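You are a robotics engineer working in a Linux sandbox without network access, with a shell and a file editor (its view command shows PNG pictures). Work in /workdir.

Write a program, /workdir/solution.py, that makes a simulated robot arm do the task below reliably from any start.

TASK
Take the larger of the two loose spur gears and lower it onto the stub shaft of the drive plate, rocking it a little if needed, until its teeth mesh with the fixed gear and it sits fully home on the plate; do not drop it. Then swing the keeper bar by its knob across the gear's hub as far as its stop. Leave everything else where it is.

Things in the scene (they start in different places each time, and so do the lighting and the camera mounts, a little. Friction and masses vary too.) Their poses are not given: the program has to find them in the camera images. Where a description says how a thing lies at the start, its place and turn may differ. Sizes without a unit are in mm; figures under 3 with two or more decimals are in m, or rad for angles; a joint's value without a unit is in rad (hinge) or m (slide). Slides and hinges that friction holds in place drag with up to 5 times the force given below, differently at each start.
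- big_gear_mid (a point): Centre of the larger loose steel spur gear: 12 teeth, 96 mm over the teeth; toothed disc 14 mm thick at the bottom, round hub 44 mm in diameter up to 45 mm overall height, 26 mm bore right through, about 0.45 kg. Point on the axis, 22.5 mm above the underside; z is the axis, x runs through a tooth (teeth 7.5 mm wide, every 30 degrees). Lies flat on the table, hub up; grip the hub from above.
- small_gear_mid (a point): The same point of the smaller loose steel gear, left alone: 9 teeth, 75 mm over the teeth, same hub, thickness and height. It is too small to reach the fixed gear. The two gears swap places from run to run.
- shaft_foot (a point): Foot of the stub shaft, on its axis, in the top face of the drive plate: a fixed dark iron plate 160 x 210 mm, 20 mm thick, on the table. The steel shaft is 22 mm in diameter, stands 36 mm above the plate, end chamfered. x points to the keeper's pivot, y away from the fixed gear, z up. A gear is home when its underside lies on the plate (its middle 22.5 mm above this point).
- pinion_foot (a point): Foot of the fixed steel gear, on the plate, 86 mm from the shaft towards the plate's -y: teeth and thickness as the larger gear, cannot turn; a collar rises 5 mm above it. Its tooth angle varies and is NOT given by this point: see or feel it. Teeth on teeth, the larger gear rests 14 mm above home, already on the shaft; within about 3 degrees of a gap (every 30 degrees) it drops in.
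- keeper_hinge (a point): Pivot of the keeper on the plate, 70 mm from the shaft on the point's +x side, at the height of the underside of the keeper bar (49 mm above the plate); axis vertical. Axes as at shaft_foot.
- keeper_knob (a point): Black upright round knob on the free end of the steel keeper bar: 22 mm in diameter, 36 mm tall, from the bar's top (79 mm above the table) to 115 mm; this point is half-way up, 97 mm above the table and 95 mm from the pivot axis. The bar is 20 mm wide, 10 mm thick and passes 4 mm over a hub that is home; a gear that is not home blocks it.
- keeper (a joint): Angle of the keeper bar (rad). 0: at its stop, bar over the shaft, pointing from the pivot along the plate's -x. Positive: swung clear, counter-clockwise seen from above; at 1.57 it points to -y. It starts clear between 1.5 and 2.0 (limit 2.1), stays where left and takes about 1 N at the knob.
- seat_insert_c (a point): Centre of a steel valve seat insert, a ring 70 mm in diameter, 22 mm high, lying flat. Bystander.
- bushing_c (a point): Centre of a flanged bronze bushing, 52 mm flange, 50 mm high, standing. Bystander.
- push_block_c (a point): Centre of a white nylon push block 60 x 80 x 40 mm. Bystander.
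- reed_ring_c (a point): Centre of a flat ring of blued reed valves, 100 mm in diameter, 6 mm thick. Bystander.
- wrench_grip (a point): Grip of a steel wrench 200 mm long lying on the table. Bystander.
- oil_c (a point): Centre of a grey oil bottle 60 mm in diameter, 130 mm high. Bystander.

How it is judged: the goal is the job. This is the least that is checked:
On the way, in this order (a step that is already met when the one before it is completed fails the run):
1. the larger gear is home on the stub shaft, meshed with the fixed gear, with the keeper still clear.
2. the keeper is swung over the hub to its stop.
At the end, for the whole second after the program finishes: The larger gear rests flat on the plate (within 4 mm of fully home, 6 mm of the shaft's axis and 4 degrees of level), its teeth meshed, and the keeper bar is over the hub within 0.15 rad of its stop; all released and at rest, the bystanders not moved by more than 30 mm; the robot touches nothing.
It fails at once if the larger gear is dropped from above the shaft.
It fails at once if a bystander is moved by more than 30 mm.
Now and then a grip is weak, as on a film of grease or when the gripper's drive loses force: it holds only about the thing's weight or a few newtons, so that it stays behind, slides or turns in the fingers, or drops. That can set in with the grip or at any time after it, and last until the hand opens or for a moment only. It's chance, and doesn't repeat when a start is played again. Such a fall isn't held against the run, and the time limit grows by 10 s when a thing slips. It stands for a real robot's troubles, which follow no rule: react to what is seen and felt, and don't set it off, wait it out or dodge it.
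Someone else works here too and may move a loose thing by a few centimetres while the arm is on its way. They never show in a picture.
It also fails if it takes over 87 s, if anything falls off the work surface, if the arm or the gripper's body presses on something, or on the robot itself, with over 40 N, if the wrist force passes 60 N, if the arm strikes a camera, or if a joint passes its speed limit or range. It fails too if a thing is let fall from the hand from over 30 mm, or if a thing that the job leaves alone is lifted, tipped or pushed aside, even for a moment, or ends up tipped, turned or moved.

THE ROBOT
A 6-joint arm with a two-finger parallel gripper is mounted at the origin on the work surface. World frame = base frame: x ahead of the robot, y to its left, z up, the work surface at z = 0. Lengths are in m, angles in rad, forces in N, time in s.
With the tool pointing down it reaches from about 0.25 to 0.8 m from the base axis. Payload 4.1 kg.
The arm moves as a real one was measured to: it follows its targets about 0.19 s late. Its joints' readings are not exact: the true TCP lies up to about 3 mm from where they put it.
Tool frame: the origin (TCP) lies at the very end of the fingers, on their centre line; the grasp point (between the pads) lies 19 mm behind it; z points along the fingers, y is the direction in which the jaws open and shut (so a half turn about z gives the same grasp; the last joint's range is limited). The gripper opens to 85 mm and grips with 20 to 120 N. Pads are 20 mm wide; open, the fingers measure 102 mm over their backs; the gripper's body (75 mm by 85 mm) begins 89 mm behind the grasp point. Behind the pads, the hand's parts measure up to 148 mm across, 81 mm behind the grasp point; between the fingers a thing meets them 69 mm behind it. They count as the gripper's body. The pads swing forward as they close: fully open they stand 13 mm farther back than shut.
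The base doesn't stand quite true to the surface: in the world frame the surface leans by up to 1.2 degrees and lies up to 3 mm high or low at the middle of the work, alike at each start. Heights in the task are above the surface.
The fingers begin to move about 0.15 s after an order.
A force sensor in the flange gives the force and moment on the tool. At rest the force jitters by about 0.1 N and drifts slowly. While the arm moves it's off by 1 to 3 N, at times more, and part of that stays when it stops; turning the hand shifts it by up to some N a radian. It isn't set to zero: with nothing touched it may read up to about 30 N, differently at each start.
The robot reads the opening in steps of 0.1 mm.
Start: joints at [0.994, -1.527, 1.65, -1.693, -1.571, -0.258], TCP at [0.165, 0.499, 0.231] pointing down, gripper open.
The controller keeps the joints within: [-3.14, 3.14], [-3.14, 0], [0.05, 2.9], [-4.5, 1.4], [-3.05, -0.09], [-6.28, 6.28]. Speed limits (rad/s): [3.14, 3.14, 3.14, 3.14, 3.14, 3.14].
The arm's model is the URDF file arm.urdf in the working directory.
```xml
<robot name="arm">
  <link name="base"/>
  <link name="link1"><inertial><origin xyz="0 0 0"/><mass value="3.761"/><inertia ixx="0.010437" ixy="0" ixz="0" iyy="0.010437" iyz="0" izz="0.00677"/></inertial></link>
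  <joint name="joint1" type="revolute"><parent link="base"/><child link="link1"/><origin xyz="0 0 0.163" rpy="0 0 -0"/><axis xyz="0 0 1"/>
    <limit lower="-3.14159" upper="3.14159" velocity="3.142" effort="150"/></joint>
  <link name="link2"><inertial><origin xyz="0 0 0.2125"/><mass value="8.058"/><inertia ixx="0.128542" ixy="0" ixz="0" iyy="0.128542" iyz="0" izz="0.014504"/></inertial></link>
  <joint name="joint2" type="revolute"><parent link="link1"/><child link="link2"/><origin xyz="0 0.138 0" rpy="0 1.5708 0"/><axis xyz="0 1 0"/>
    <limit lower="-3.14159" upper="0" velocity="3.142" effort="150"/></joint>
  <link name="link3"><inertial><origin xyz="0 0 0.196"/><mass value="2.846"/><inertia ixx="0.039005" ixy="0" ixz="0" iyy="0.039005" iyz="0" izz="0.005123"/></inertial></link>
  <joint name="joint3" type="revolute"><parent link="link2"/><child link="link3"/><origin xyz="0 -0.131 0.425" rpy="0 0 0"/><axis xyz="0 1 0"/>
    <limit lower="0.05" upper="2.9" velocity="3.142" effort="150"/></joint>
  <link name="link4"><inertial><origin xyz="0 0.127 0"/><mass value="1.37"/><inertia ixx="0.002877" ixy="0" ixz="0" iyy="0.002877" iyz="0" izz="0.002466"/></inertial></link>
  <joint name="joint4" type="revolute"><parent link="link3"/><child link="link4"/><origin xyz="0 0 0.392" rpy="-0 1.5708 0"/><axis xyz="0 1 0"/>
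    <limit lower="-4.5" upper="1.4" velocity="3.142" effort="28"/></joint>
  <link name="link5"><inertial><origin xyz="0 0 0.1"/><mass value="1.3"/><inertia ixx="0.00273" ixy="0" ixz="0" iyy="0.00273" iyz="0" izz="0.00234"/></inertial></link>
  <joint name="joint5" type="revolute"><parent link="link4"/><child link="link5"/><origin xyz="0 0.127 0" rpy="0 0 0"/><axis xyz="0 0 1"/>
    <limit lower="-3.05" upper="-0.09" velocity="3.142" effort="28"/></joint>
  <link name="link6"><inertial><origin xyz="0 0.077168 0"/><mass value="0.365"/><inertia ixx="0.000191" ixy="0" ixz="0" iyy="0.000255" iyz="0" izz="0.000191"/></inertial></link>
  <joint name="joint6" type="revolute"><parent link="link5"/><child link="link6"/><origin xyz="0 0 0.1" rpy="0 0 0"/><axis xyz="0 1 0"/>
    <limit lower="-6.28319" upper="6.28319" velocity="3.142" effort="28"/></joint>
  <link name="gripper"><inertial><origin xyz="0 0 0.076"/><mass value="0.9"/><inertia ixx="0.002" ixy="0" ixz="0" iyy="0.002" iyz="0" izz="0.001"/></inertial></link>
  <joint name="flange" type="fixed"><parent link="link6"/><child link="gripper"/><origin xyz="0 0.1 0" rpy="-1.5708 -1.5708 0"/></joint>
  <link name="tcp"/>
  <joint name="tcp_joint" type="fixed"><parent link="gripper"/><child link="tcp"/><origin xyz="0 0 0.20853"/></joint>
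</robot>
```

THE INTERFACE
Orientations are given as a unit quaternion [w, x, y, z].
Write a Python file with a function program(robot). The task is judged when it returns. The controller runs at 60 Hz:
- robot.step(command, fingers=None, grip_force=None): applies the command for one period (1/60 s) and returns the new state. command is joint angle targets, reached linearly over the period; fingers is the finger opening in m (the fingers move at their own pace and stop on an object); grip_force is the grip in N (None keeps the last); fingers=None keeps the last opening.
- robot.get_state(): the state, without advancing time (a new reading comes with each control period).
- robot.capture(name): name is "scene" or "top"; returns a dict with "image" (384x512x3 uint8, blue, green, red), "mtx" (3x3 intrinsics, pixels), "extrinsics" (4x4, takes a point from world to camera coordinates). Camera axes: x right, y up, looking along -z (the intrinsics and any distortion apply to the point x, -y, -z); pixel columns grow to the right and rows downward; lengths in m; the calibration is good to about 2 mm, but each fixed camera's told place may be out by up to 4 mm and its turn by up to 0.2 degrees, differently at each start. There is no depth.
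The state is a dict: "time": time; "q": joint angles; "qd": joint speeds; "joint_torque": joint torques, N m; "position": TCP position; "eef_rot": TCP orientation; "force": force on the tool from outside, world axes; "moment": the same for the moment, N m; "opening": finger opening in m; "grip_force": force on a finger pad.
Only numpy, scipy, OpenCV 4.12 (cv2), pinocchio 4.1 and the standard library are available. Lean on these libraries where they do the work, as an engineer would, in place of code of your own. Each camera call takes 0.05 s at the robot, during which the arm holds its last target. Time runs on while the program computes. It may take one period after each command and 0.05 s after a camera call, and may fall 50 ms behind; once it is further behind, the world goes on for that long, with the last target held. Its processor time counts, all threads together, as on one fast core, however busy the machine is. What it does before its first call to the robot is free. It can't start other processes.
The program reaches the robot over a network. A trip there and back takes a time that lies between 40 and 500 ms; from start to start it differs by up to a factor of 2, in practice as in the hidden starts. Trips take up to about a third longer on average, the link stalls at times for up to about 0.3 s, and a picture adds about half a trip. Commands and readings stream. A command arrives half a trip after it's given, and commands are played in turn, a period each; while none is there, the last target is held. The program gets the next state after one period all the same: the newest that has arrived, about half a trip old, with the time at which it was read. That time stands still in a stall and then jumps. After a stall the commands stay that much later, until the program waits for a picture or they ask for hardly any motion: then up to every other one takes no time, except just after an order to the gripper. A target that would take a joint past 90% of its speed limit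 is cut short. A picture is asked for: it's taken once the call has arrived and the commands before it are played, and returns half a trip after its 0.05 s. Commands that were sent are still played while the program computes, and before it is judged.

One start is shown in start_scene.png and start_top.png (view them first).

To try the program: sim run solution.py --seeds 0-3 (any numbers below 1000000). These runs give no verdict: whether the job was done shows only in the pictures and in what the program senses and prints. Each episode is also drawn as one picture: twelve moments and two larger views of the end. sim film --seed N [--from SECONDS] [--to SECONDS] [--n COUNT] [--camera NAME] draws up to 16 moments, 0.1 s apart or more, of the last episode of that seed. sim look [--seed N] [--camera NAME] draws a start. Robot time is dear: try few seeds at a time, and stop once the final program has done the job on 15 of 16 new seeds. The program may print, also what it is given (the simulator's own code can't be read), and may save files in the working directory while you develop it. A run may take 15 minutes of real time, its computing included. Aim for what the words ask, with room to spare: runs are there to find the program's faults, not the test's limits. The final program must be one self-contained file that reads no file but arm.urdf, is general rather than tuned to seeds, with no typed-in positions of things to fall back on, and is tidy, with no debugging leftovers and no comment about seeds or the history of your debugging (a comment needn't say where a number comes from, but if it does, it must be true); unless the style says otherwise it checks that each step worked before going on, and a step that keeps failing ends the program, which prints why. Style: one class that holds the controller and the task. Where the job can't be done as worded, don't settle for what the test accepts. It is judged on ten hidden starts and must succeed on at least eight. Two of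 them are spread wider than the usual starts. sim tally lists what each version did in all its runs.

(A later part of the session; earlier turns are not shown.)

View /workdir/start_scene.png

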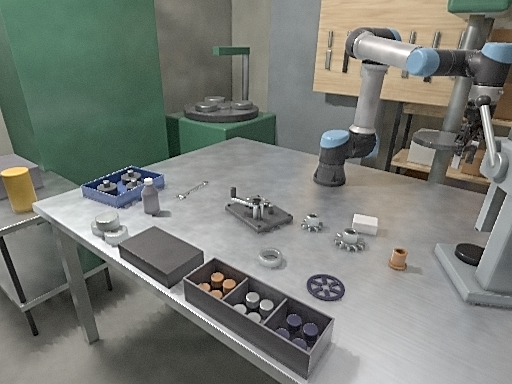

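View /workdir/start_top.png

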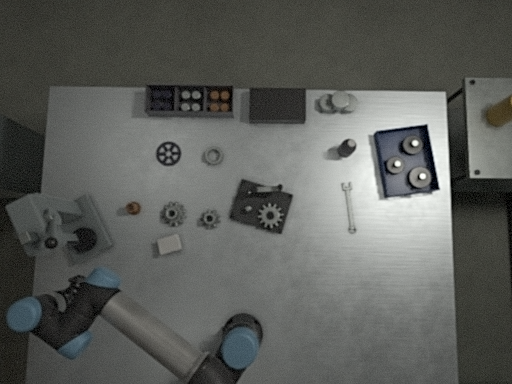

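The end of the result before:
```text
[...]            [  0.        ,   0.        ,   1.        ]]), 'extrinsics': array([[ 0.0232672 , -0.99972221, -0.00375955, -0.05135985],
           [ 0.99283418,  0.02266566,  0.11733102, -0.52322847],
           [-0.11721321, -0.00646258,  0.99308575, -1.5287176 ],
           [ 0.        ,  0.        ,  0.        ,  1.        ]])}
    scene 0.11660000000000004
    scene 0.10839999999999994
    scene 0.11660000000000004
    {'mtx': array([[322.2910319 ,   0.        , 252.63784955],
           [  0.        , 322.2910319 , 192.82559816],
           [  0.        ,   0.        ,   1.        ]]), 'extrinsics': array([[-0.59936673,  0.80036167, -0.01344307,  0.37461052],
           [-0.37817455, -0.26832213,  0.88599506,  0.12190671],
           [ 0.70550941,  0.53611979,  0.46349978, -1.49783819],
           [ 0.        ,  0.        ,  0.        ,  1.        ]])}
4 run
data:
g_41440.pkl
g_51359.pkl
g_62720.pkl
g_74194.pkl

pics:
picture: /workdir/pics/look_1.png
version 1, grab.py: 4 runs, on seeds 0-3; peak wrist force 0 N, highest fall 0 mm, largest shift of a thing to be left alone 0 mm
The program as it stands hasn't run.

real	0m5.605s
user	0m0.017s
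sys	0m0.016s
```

```bash
cd /workdir; cat > v1.py <<'E'
import pickle,glob,cv2,numpy as np
T=[];S=[]
for f in sorted(glob.glob('data/g_*.pkl')):
    d=pickle.load(open(f,'rb'))
    for n in ['top','scene']:
        a=np.array([c['image'] for c in d[n]],float); E=d[n][0]['extrinsics']
        print(f,n,a.std(0,ddof=1).mean(),np.linalg.inv(E)[:3,3], d[n][0].keys())
    t=np.mean([c['image'] for c in d['top']],0).astype('uint8'); s=np.mean([c['image'] for c in d['scene']],0).astype('uint8')
    T.append(cv2.resize(t[130:280,110:330],None,fx=4,fy=4,interpolation=cv2.INTER_CUBIC))
    S.append(cv2.resize(s[160:310,200:420],None,fx=4,fy=4,interpolation=cv2.INTER_CUBIC))
cv2.imwrite('t.png',np.vstack([np.hstack(T[:2]),np.hstack(T[2:4])]))
cv2.imwrite('s.png',np.vstack([np.hstack(S[:2]),np.hstack(S[2:4])]))
E
python3 v1.py
```

View /workdir/t.png

View /workdir/s.png

View /workdir/pics/look_1.png

```text
data/g_41440.pkl top 2.8677600067044957 [ 0.31858882 -0.0503626   1.57474088] dict_keys(['image', 'mtx', 'extrinsics'])
data/g_41440.pkl scene 3.0034662798676175 [1.31099674 0.52521168 0.56580878] dict_keys(['image', 'mtx', 'extrinsics'])
data/g_51359.pkl top 3.2578761186017378 [ 0.34148821 -0.04936572  1.5793455 ] dict_keys(['image', 'mtx', 'extrinsics'])
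data/g_51359.pkl scene 2.1171572911166603 [1.32737004 0.53590706 0.59127485] dict_keys(['image', 'mtx', 'extrinsics'])
data/g_62720.pkl top 3.146003876552843 [ 0.33381748 -0.06021961  1.55224218] dict_keys(['image', 'mtx', 'extrinsics'])
data/g_62720.pkl scene 2.6069378238907612 [1.30875192 0.54727328 0.60221131] dict_keys(['image', 'mtx', 'extrinsics'])
data/g_74194.pkl top 3.1427105470978183 [ 0.32823798 -0.03244541  1.57786847] dict_keys(['image', 'mtx', 'extrinsics'])
data/g_74194.pkl scene 2.240035873837454 [1.32880686 0.55179749 0.59012942] dict_keys(['image', 'mtx', 'extrinsics'])
```

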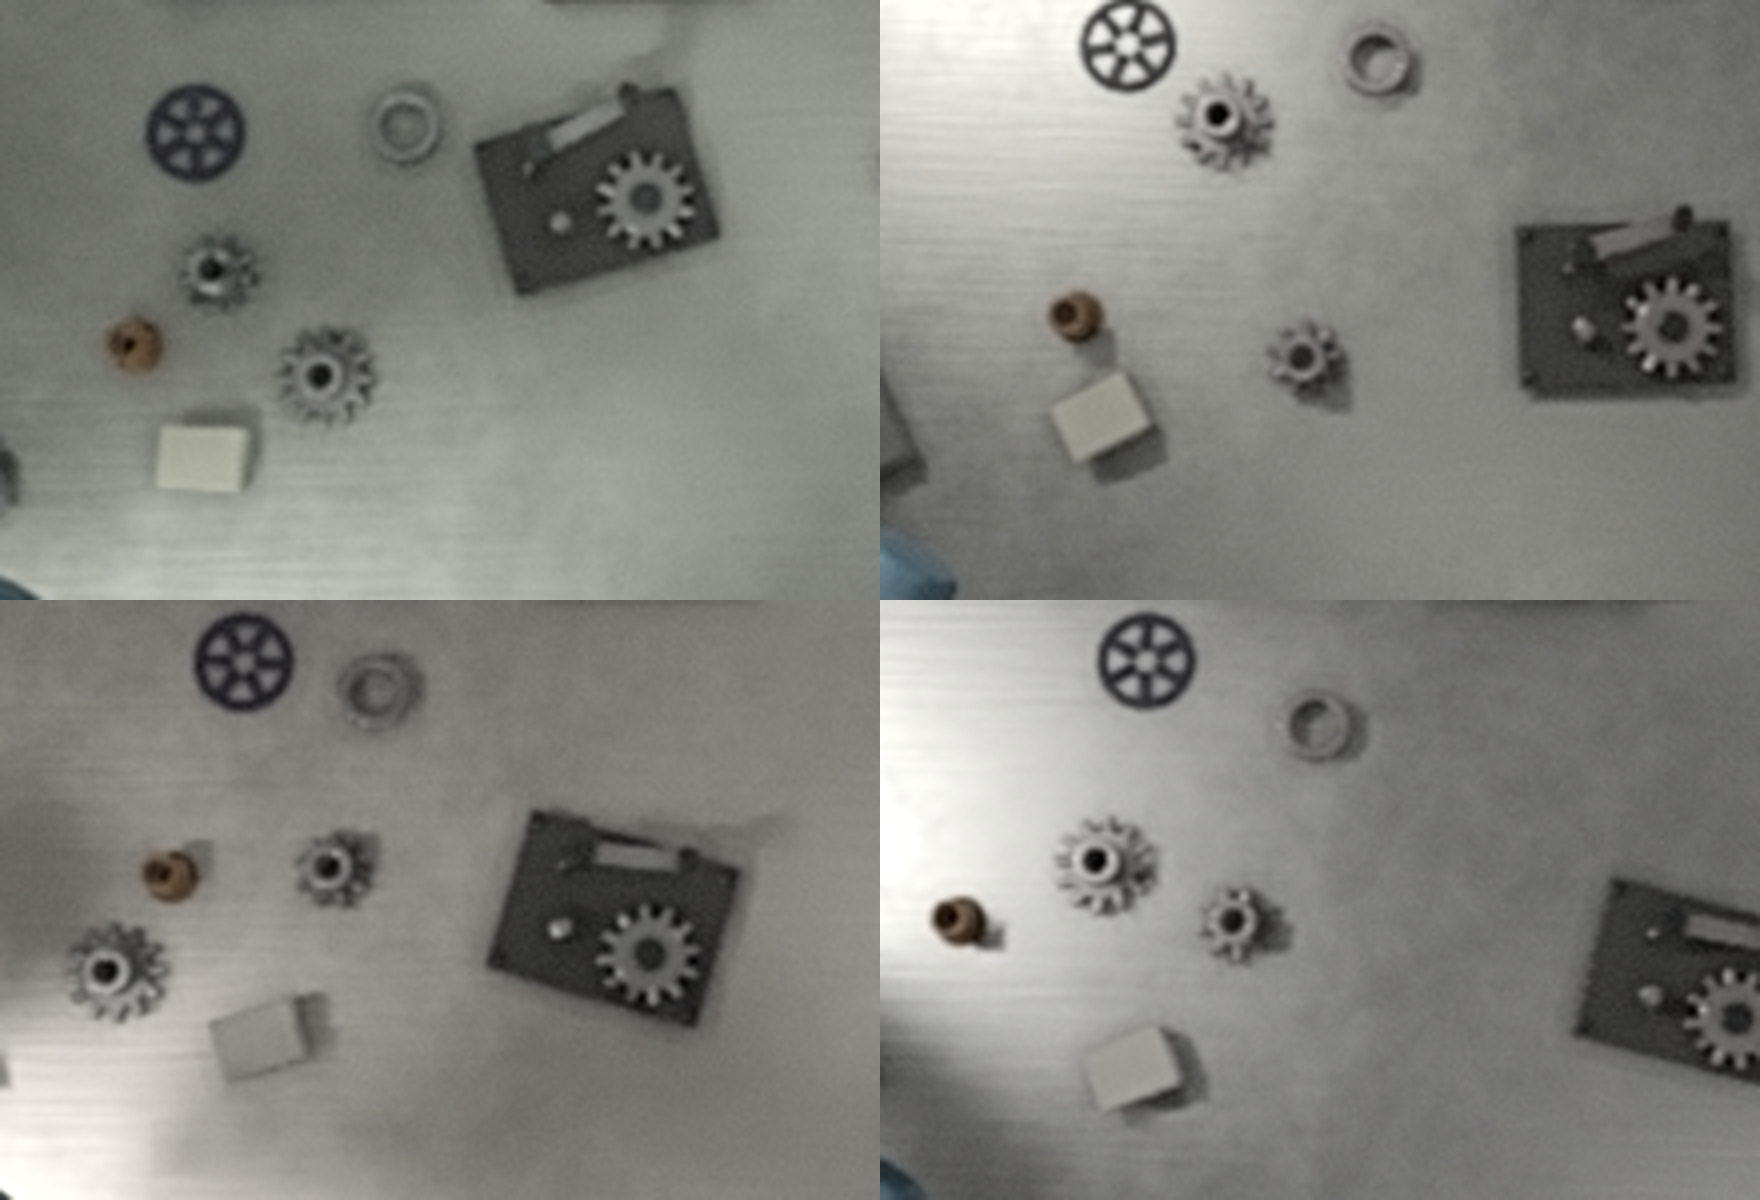

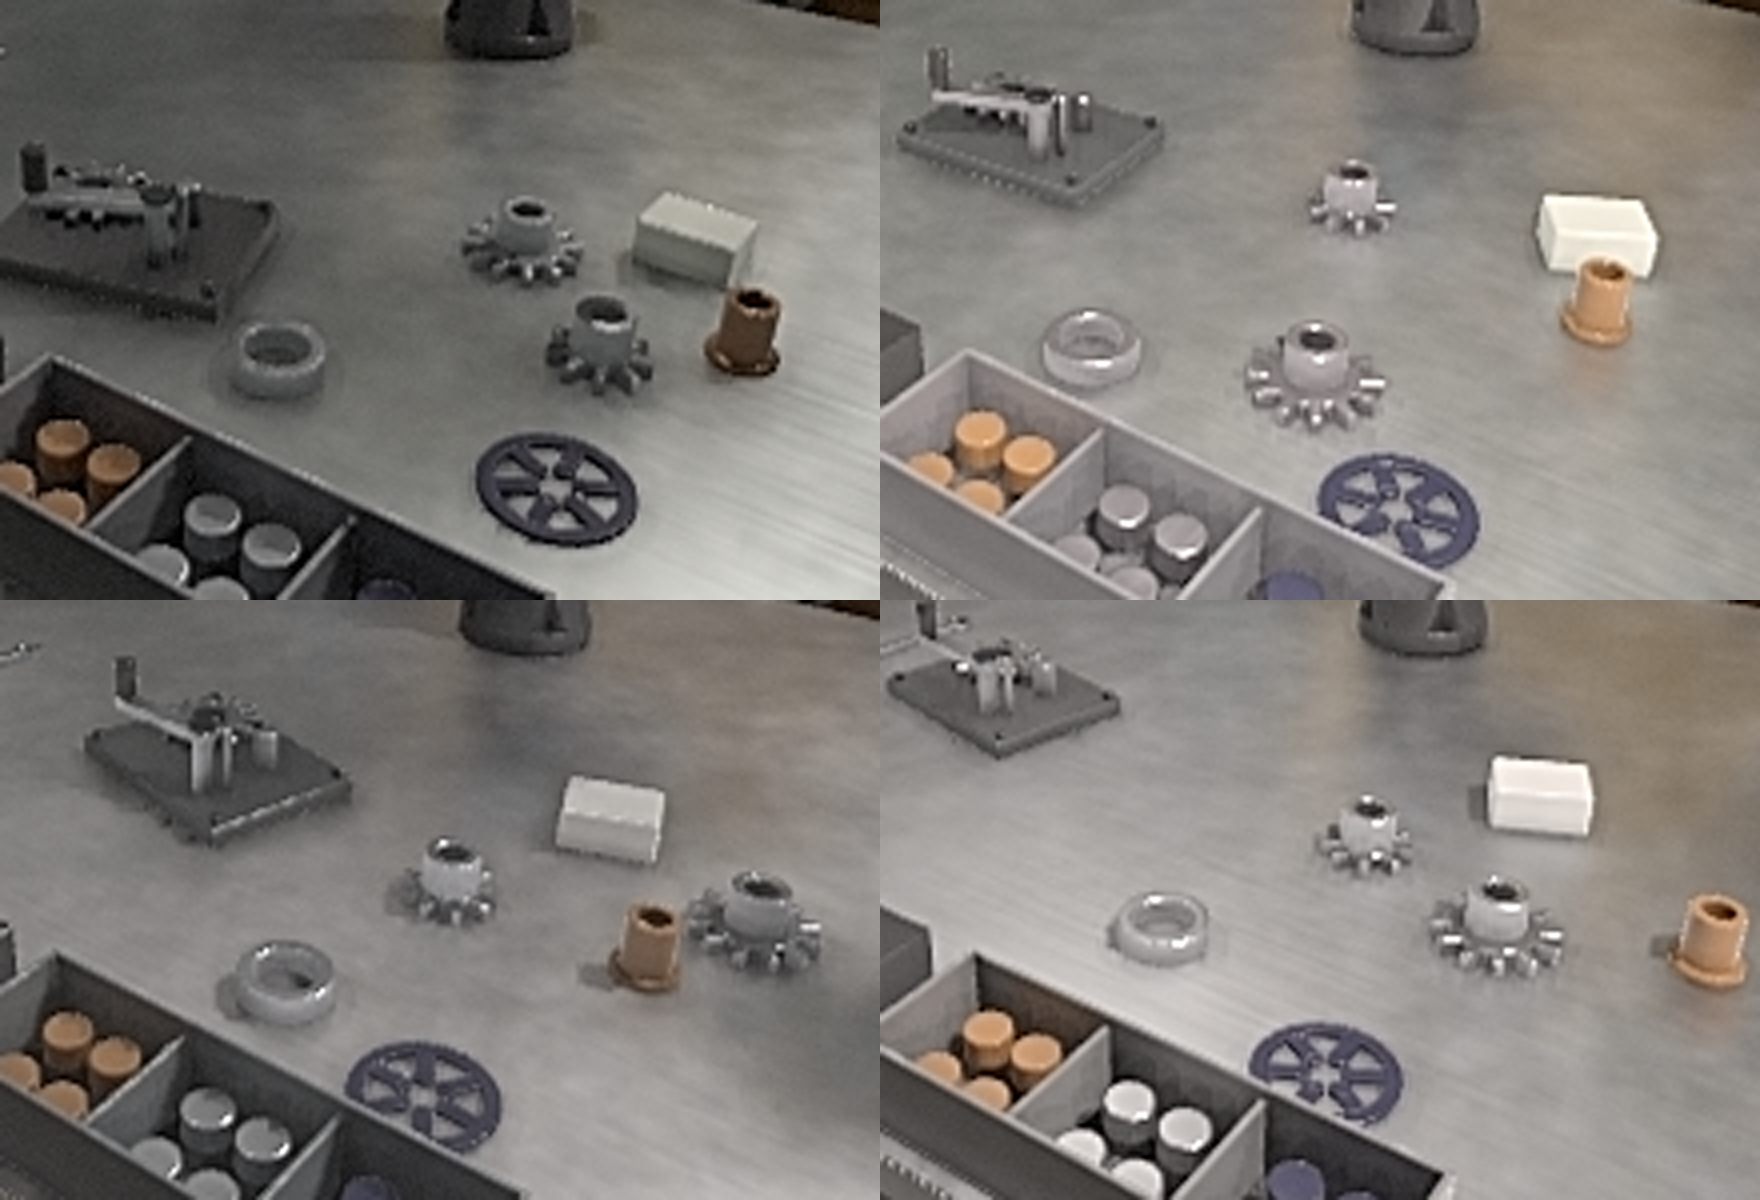

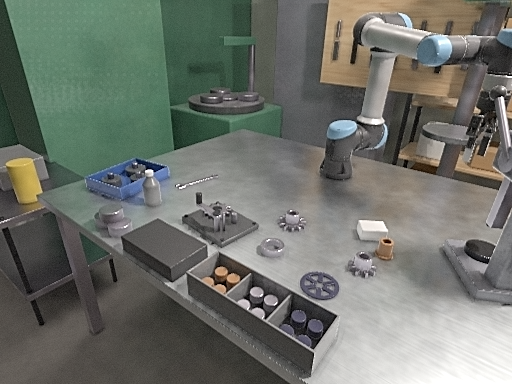

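```bash
cd /workdir; cat > v2.py <<'E'
import pickle,glob,cv2,numpy as np
def proj(c,P):
    Q=P@c['extrinsics'][:3,:3].T+c['extrinsics'][:3,3]; K=c['mtx']
    return np.stack([K[0,0]*Q[...,0]/-Q[...,2]+K[0,2],K[1,1]*Q[...,1]/Q[...,2]+K[1,2]],-1).astype('f4')
def ortho(c,im,x0,y0,z,h,res):
    g=np.arange(-h,h+1e-9,res); X,Y=np.meshgrid(x0+g,y0-g)
    return cv2.remap(im,proj(c,np.stack([X,Y,X*0+z],-1)),None,cv2.INTER_CUBIC),X,Y
if __name__=='__main__':
  rows=[]
  for f in sorted(glob.glob('data/g_*.pkl')):
    d=pickle.load(open(f,'rb')); c=d['top'][0]
    im=np.mean([c['image'] for c in d['top']],(0,3)).astype('f4')
    o,X,Y=ortho(c,np.log(im+5),.5,0,.02,.5,.002)
    g=np.arange(-25,26)*.002; u,v=np.meshgrid(g,-g); r=np.hypot(u,v); w=np.exp(-((r-.042)/.005)**2); w/=w.sum()
    k=w*np.exp(12j*np.arctan2(v,u))
    R=np.hypot(cv2.filter2D(o,-1,k.real),cv2.filter2D(o,-1,k.imag))
    P=[]
    for i in range(5):
        j=np.unravel_index(R.argmax(),R.shape); print(f,X[j].round(3),Y[j].round(3),R[j]); P.append((X[j],Y[j])); cv2.circle(R,j[::-1],25,0,-1)
    a=ortho(c,im,P[0][0]+.01,P[0][1]+.03,.02,.15,.0005)[0]; b=ortho(c,im,*P[1],.02,.075,.00025)[0]
    rows.append(np.hstack([cv2.normalize(np.sqrt(np.maximum(a,0)),None,0,255,cv2.NORM_MINMAX),cv2.normalize(b,None,0,255,cv2.NORM_MINMAX)]))
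  cv2.imwrite('t.png',np.vstack([np.hstack(rows[:2]),np.hstack(rows[2:4])]))
E
python3 v2.py
```

View /workdir/t.png

```text
data/g_41440.pkl 0.598 -0.1 0.28234124
data/g_41440.pkl 0.0 0.068 0.08081359
data/g_41440.pkl 0.0 -0.054 0.07517267
data/g_41440.pkl 0.888 0.21 0.07117165
data/g_41440.pkl 0.17 0.486 0.07097231
data/g_51359.pkl 0.46 -0.23 0.35128528
data/g_51359.pkl 0.892 0.2 0.12276583
data/g_51359.pkl 0.894 0.316 0.10850189
data/g_51359.pkl 0.962 0.19 0.100929104
data/g_51359.pkl 0.952 0.338 0.08972859
data/g_62720.pkl 0.45 -0.114 0.34772286
data/g_62720.pkl 0.898 0.204 0.10430249
data/g_62720.pkl 0.206 0.5 0.09144543
data/g_62720.pkl 0.89 0.29 0.08847202
data/g_62720.pkl 0.896 0.09 0.086315475
data/g_74194.pkl 0.394 -0.318 0.33078983
data/g_74194.pkl 0.908 0.272 0.11498392
data/g_74194.pkl 0.876 0.192 0.09931866
data/g_74194.pkl 0.9 0.09 0.087323956
data/g_74194.pkl 0.83 0.242 0.08127842
[ WARN:0@0.402] global loadsave.cpp:1063 imwrite_ Unsupported depth image for selected encoder is fallbacked to CV_8U.
```

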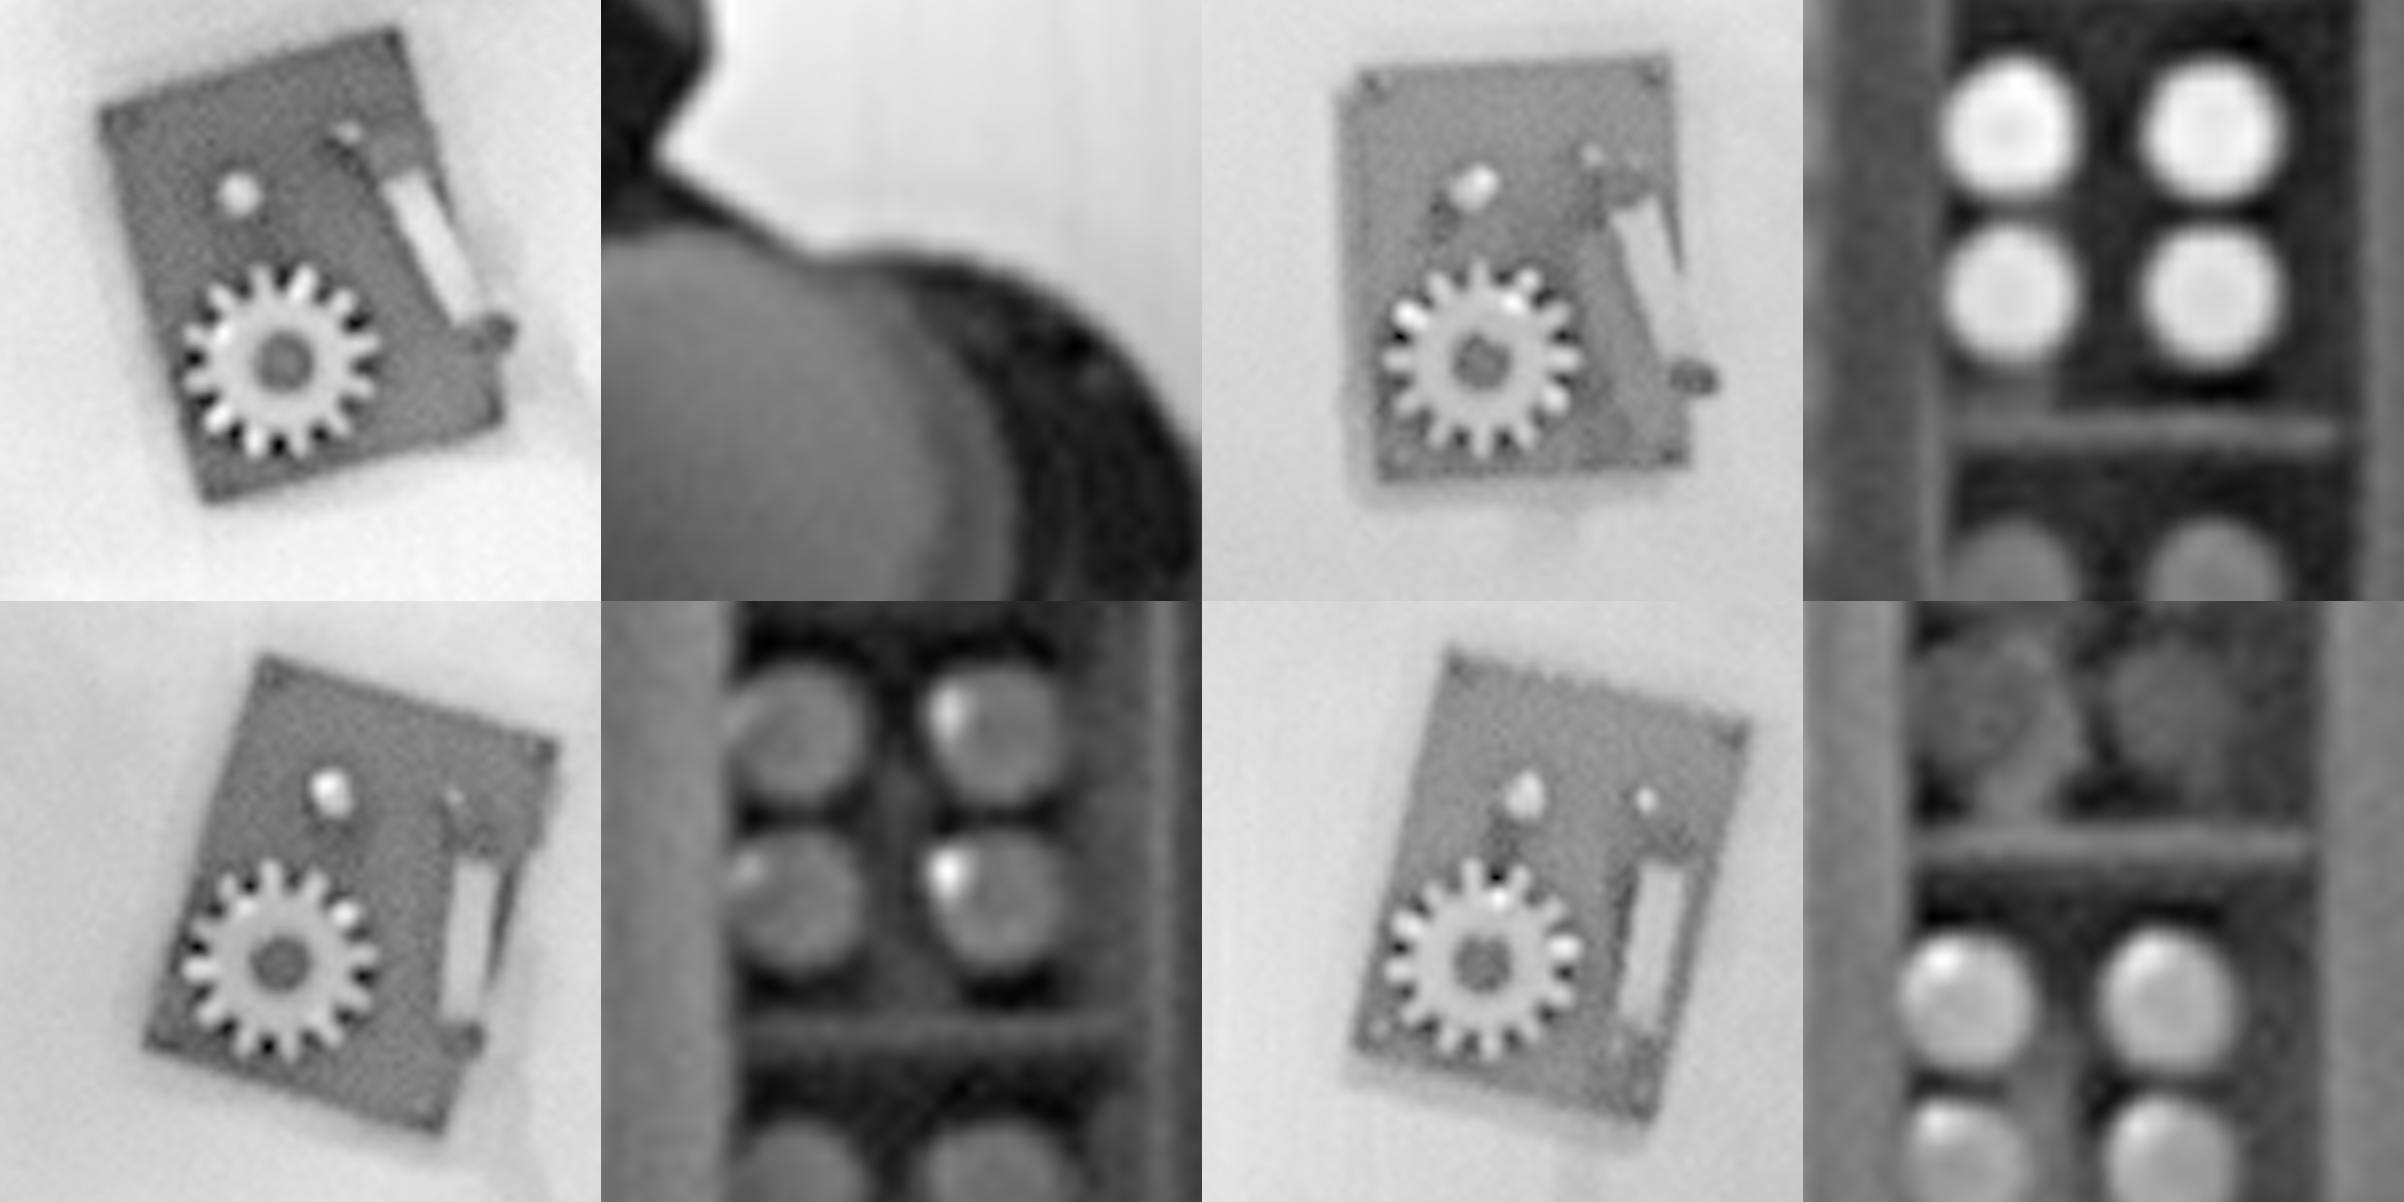

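```bash
cd /workdir; cat > v3.py <<'E'
from v2 import *
from scipy import ndimage as ni, optimize as op
def samp(c,im,P):
    uv=proj(c,P); return ni.map_coordinates(im,[uv[...,1],uv[...,0]],order=3)
rows=[];pl=[]
for f in sorted(glob.glob('data/g_*.pkl')):
    d=pickle.load(open(f,'rb')); c=d['top'][0]
    im=np.mean([c['image'] for c in d['top']],(0,3)).astype('f4'); L=np.log(im+5)
    o,X,Y=ortho(c,L,.5,0,.045,.5,.002)
    g=np.arange(-25,26)*.002; u,v=np.meshgrid(g,-g); r=np.hypot(u,v)
    ring=cv2.erode(o,(abs(r-.018)<.001).astype('u1')); k=(r<.008)*1.; R=ring-cv2.filter2D(o,-1,k/k.sum())
    row=[]
    for i in range(5):
        j=np.unravel_index(R.argmax(),R.shape); x,y=X[j],Y[j]; print(f,x.round(3),y.round(3),R[j]); cv2.circle(R,j[::-1],15,-1,-1)
        th=np.arange(144)*np.pi/72; rr=np.arange(.026,.054,.003)[:,None]
        s=samp(c,L,np.stack([x+rr*np.cos(th),y+rr*np.sin(th),.014+0*rr*th],-1))
        for n in (12,9):
            h=(s*np.exp(1j*n*th)).mean(1); 
            if i<3: print('   ',n,(abs(h)*1000).astype(int),(np.degrees(np.angle(h))/n).round(0))
        if i<3 and y>0: row.append(cv2.normalize(ortho(c,im,x,y,.014,.075,.0003)[0],None,0,255,cv2.NORM_MINMAX))
    rows.append(np.vstack(row[:2]))
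    o,X,Y=ortho(c,L,.5,0,.034,.5,.002); w=np.exp(-((r-.042)/.005)**2); k=w*np.exp(12j*np.arctan2(v,u))
    R=np.hypot(cv2.filter2D(o,-1,k.real),cv2.filter2D(o,-1,k.imag)); j=np.unravel_index(R.argmax(),R.shape); p=np.array([X[j],Y[j]])
    t=np.linspace(-.9,.9,40); E=[];N=[]
    for s in(-1,1): E+=[np.c_[s*.08+0*t,t*.105],np.c_[t*.08,s*.105+0*t]]; N+=[np.c_[s+0*t,0*t],np.c_[0*t,s+0*t]]
    E=np.vstack(E);N=np.vstack(N)
    def W(x,P,z): 
        Rm=np.array([[np.cos(x[2]),-np.sin(x[2])],[np.sin(x[2]),np.cos(x[2])]]); Q=P@Rm.T+x[:2]; return np.concatenate([Q,Q[...,:1]*0+z],-1)
    cost=lambda x:(samp(c,im,W(x,E-.002*N,.02))-samp(c,im,W(x,E+.002*N,.02))).mean()
    x0=min([np.r_[W(np.r_[p,a],np.array([.02,.046]),0)[:2],a] for a in np.arange(-.6,.6,.03)],key=cost)
    x=op.minimize(cost,x0,method='Nelder-Mead',options=dict(initial_simplex=x0+np.vstack([np.zeros(3),np.diag([.003,.003,.02])]),xatol=1e-5)).x; print('plate',x)
    g=np.arange(-.125,.1251,.00025); U=np.stack(np.meshgrid(g,-g),-1)
    pl.append(np.hstack([samp(c,L,W(x,U,z)) for z in(.034,.075)]))
cv2.imwrite('t.png',np.hstack(rows).astype('u1'))
a=cv2.cvtColor(cv2.normalize(np.mean(pl,0),None,0,255,cv2.NORM_MINMAX).astype('u1'),8)
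for i in range(20,1000,40):
  for j in range(20,1000,40):
    for o in (0,1001): cv2.circle(a,(i+o,j),4 if i==500 or j==500 else 2,(0,0,255),-1)
cv2.imwrite('s.png',a)
E
python3 v3.py
```

View /workdir/t.png

View /workdir/s.png

```text
data/g_41440.pkl 0.43 0.214 1.3937147
    12 [ 2  6 33 77 89 67 19 16 21  8] [ 6. -2. -1. -1. -1. -2. -1. 13. 13. 13.]
    9 [1 2 4 6 9 6 9 7 4 0] [ -4. -10. -10. -18.  18.  10.   9.   9.   6.   5.]
data/g_41440.pkl 0.534 0.316 0.85793114
    12 [ 5  8 12 17 14  8  3  3  2  2] [4. 1. 2. 2. 3. 4. 7. 8. 6. 7.]
    9 [15 10 29 41 30  7  4  6  2  4] [ 14.   7.   1.  -1.  -1.  -1.  19. -19.  14.   3.]
data/g_41440.pkl 0.05 -0.04 0.83750105
    12 [12  5 11 19 21 29 18  7 13 32] [-11.  15. -10. -11.  14.  11.  11.   6.   2.   1.]
    9 [19 17 14 27 42 42 39 48 53 54] [ -4.  -3.  -4. -12. -16. -19.  16.  13.  13.  13.]
data/g_41440.pkl 0.464 0.398 0.68638873
data/g_41440.pkl 0.596 -0.1 0.33791494
plate [ 0.60877926 -0.05265428  0.26538645]
data/g_51359.pkl 0.654 0.216 2.3154466
    12 [ 8 14 28 45 34 10 37 53 36 12] [ 7.  4.  3.  1.  2.  9. 14. 14. 14. 14.]
    9 [ 4  9 18 25 14  2  2  4  6  9] [ 8.  2. -3. -4. -3.  7. 10. 10. 15. 18.]
data/g_51359.pkl 0.42 0.126 0.8996084
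    12 [13  6  4  4  6  4  4  3  4  2] [-13. -14.   9.  12.  12.  13.  15.  14.  14.  12.]
    9 [73 43  4 28 23  8  2  5  4  5] [ 0.  1. 12. 19. 18. 19. -7. -5. -4. -2.]
data/g_51359.pkl 0.458 0.354 0.83034945
    12 [4 1 1 4 4 4 3 4 1 0] [ 13.  15. -12. -10. -10. -13. -15.  11.  10.   4.]
    9 [3 9 7 6 6 4 4 3 3 2] [ 10.  15.  16.  17.  19. -19. -13. -15.  15.   8.]
data/g_51359.pkl 0.852 0.33 0.61215234
data/g_51359.pkl 0.052 -0.048 0.57620764
plate [ 0.48073965 -0.18394998  0.05262844]
data/g_62720.pkl 0.434 0.394 1.5128675
    12 [ 4 11 33 57 46  0 41 52 32 10] [  7.   7.   6.   5.   4. -10. -11. -12. -12. -13.]
    9 [ 2  4  6 10  8  2  5  9  6  1] [-7. 10.  9. 11. 13. 12. -9. -5. -2. -2.]
data/g_62720.pkl 0.532 0.188 1.3303485
    12 [ 7 19  8  4  1  4  4  4  2  1] [ 0. -1. -1.  8. 14. -9. -7. -4. -5. -7.]
    9 [20  8 28 43 33 11  3  5  7  7] [ -7. -17.  16.  17.  18.  19. -11.   3.   6.   9.]
data/g_62720.pkl 0.448 -0.114 0.61109257
    12 [  0   9  39 115 250 337 323 234 124  38] [2. 3. 4. 5. 6. 6. 6. 6. 6. 6.]
    9 [ 4  5 18 29 23 15 33 28 15  7] [ -1. -10. -13. -14. -16.  15.  13.  13.   7.   1.]
data/g_62720.pkl 0.528 0.35 0.6105361
data/g_62720.pkl 0.92 0.18 0.51647735
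plate [ 0.48585194 -0.08114231 -0.2898575 ]
data/g_74194.pkl 0.534 0.3 2.2387564
    12 [ 1  7 38 75 79 51 14 17 10  4] [-12.  -2.  -3.  -3.  -4.  -3.   0.   9.   9.  -3.]
    9 [ 3  3  1  2  4 13 25 19  3  7] [ 6. -3. -7. -2.  0.  4.  5.  5.  1. -9.]
data/g_74194.pkl 0.478 0.166 1.3907824
    12 [ 6  8 13 16 15 11  4  4  3  4] [ -7.  -1.   2.   4.   5.   6.   9.  12.  15. -11.]
    9 [50 44  9 20 12  7 11 11  8  5] [-19. -17. -18.   8.   8.  20. -17. -15. -14.  -9.]
data/g_74194.pkl 0.478 0.438 1.1797776
    12 [15  7  5  6  6  5  5  7  8  7] [  4.   4.   2.   4.   7.   9.  13. -15. -14. -14.]
    9 [22 20 17 15 12  9 11 13 12  8] [  7.  11.  12.  13.  15. -20. -16. -16. -17. -19.]
data/g_74194.pkl 0.858 0.066 0.9384301
data/g_74194.pkl 0.858 0.296 0.83152485
plate [ 0.42776073 -0.28112433 -0.24258328]
```

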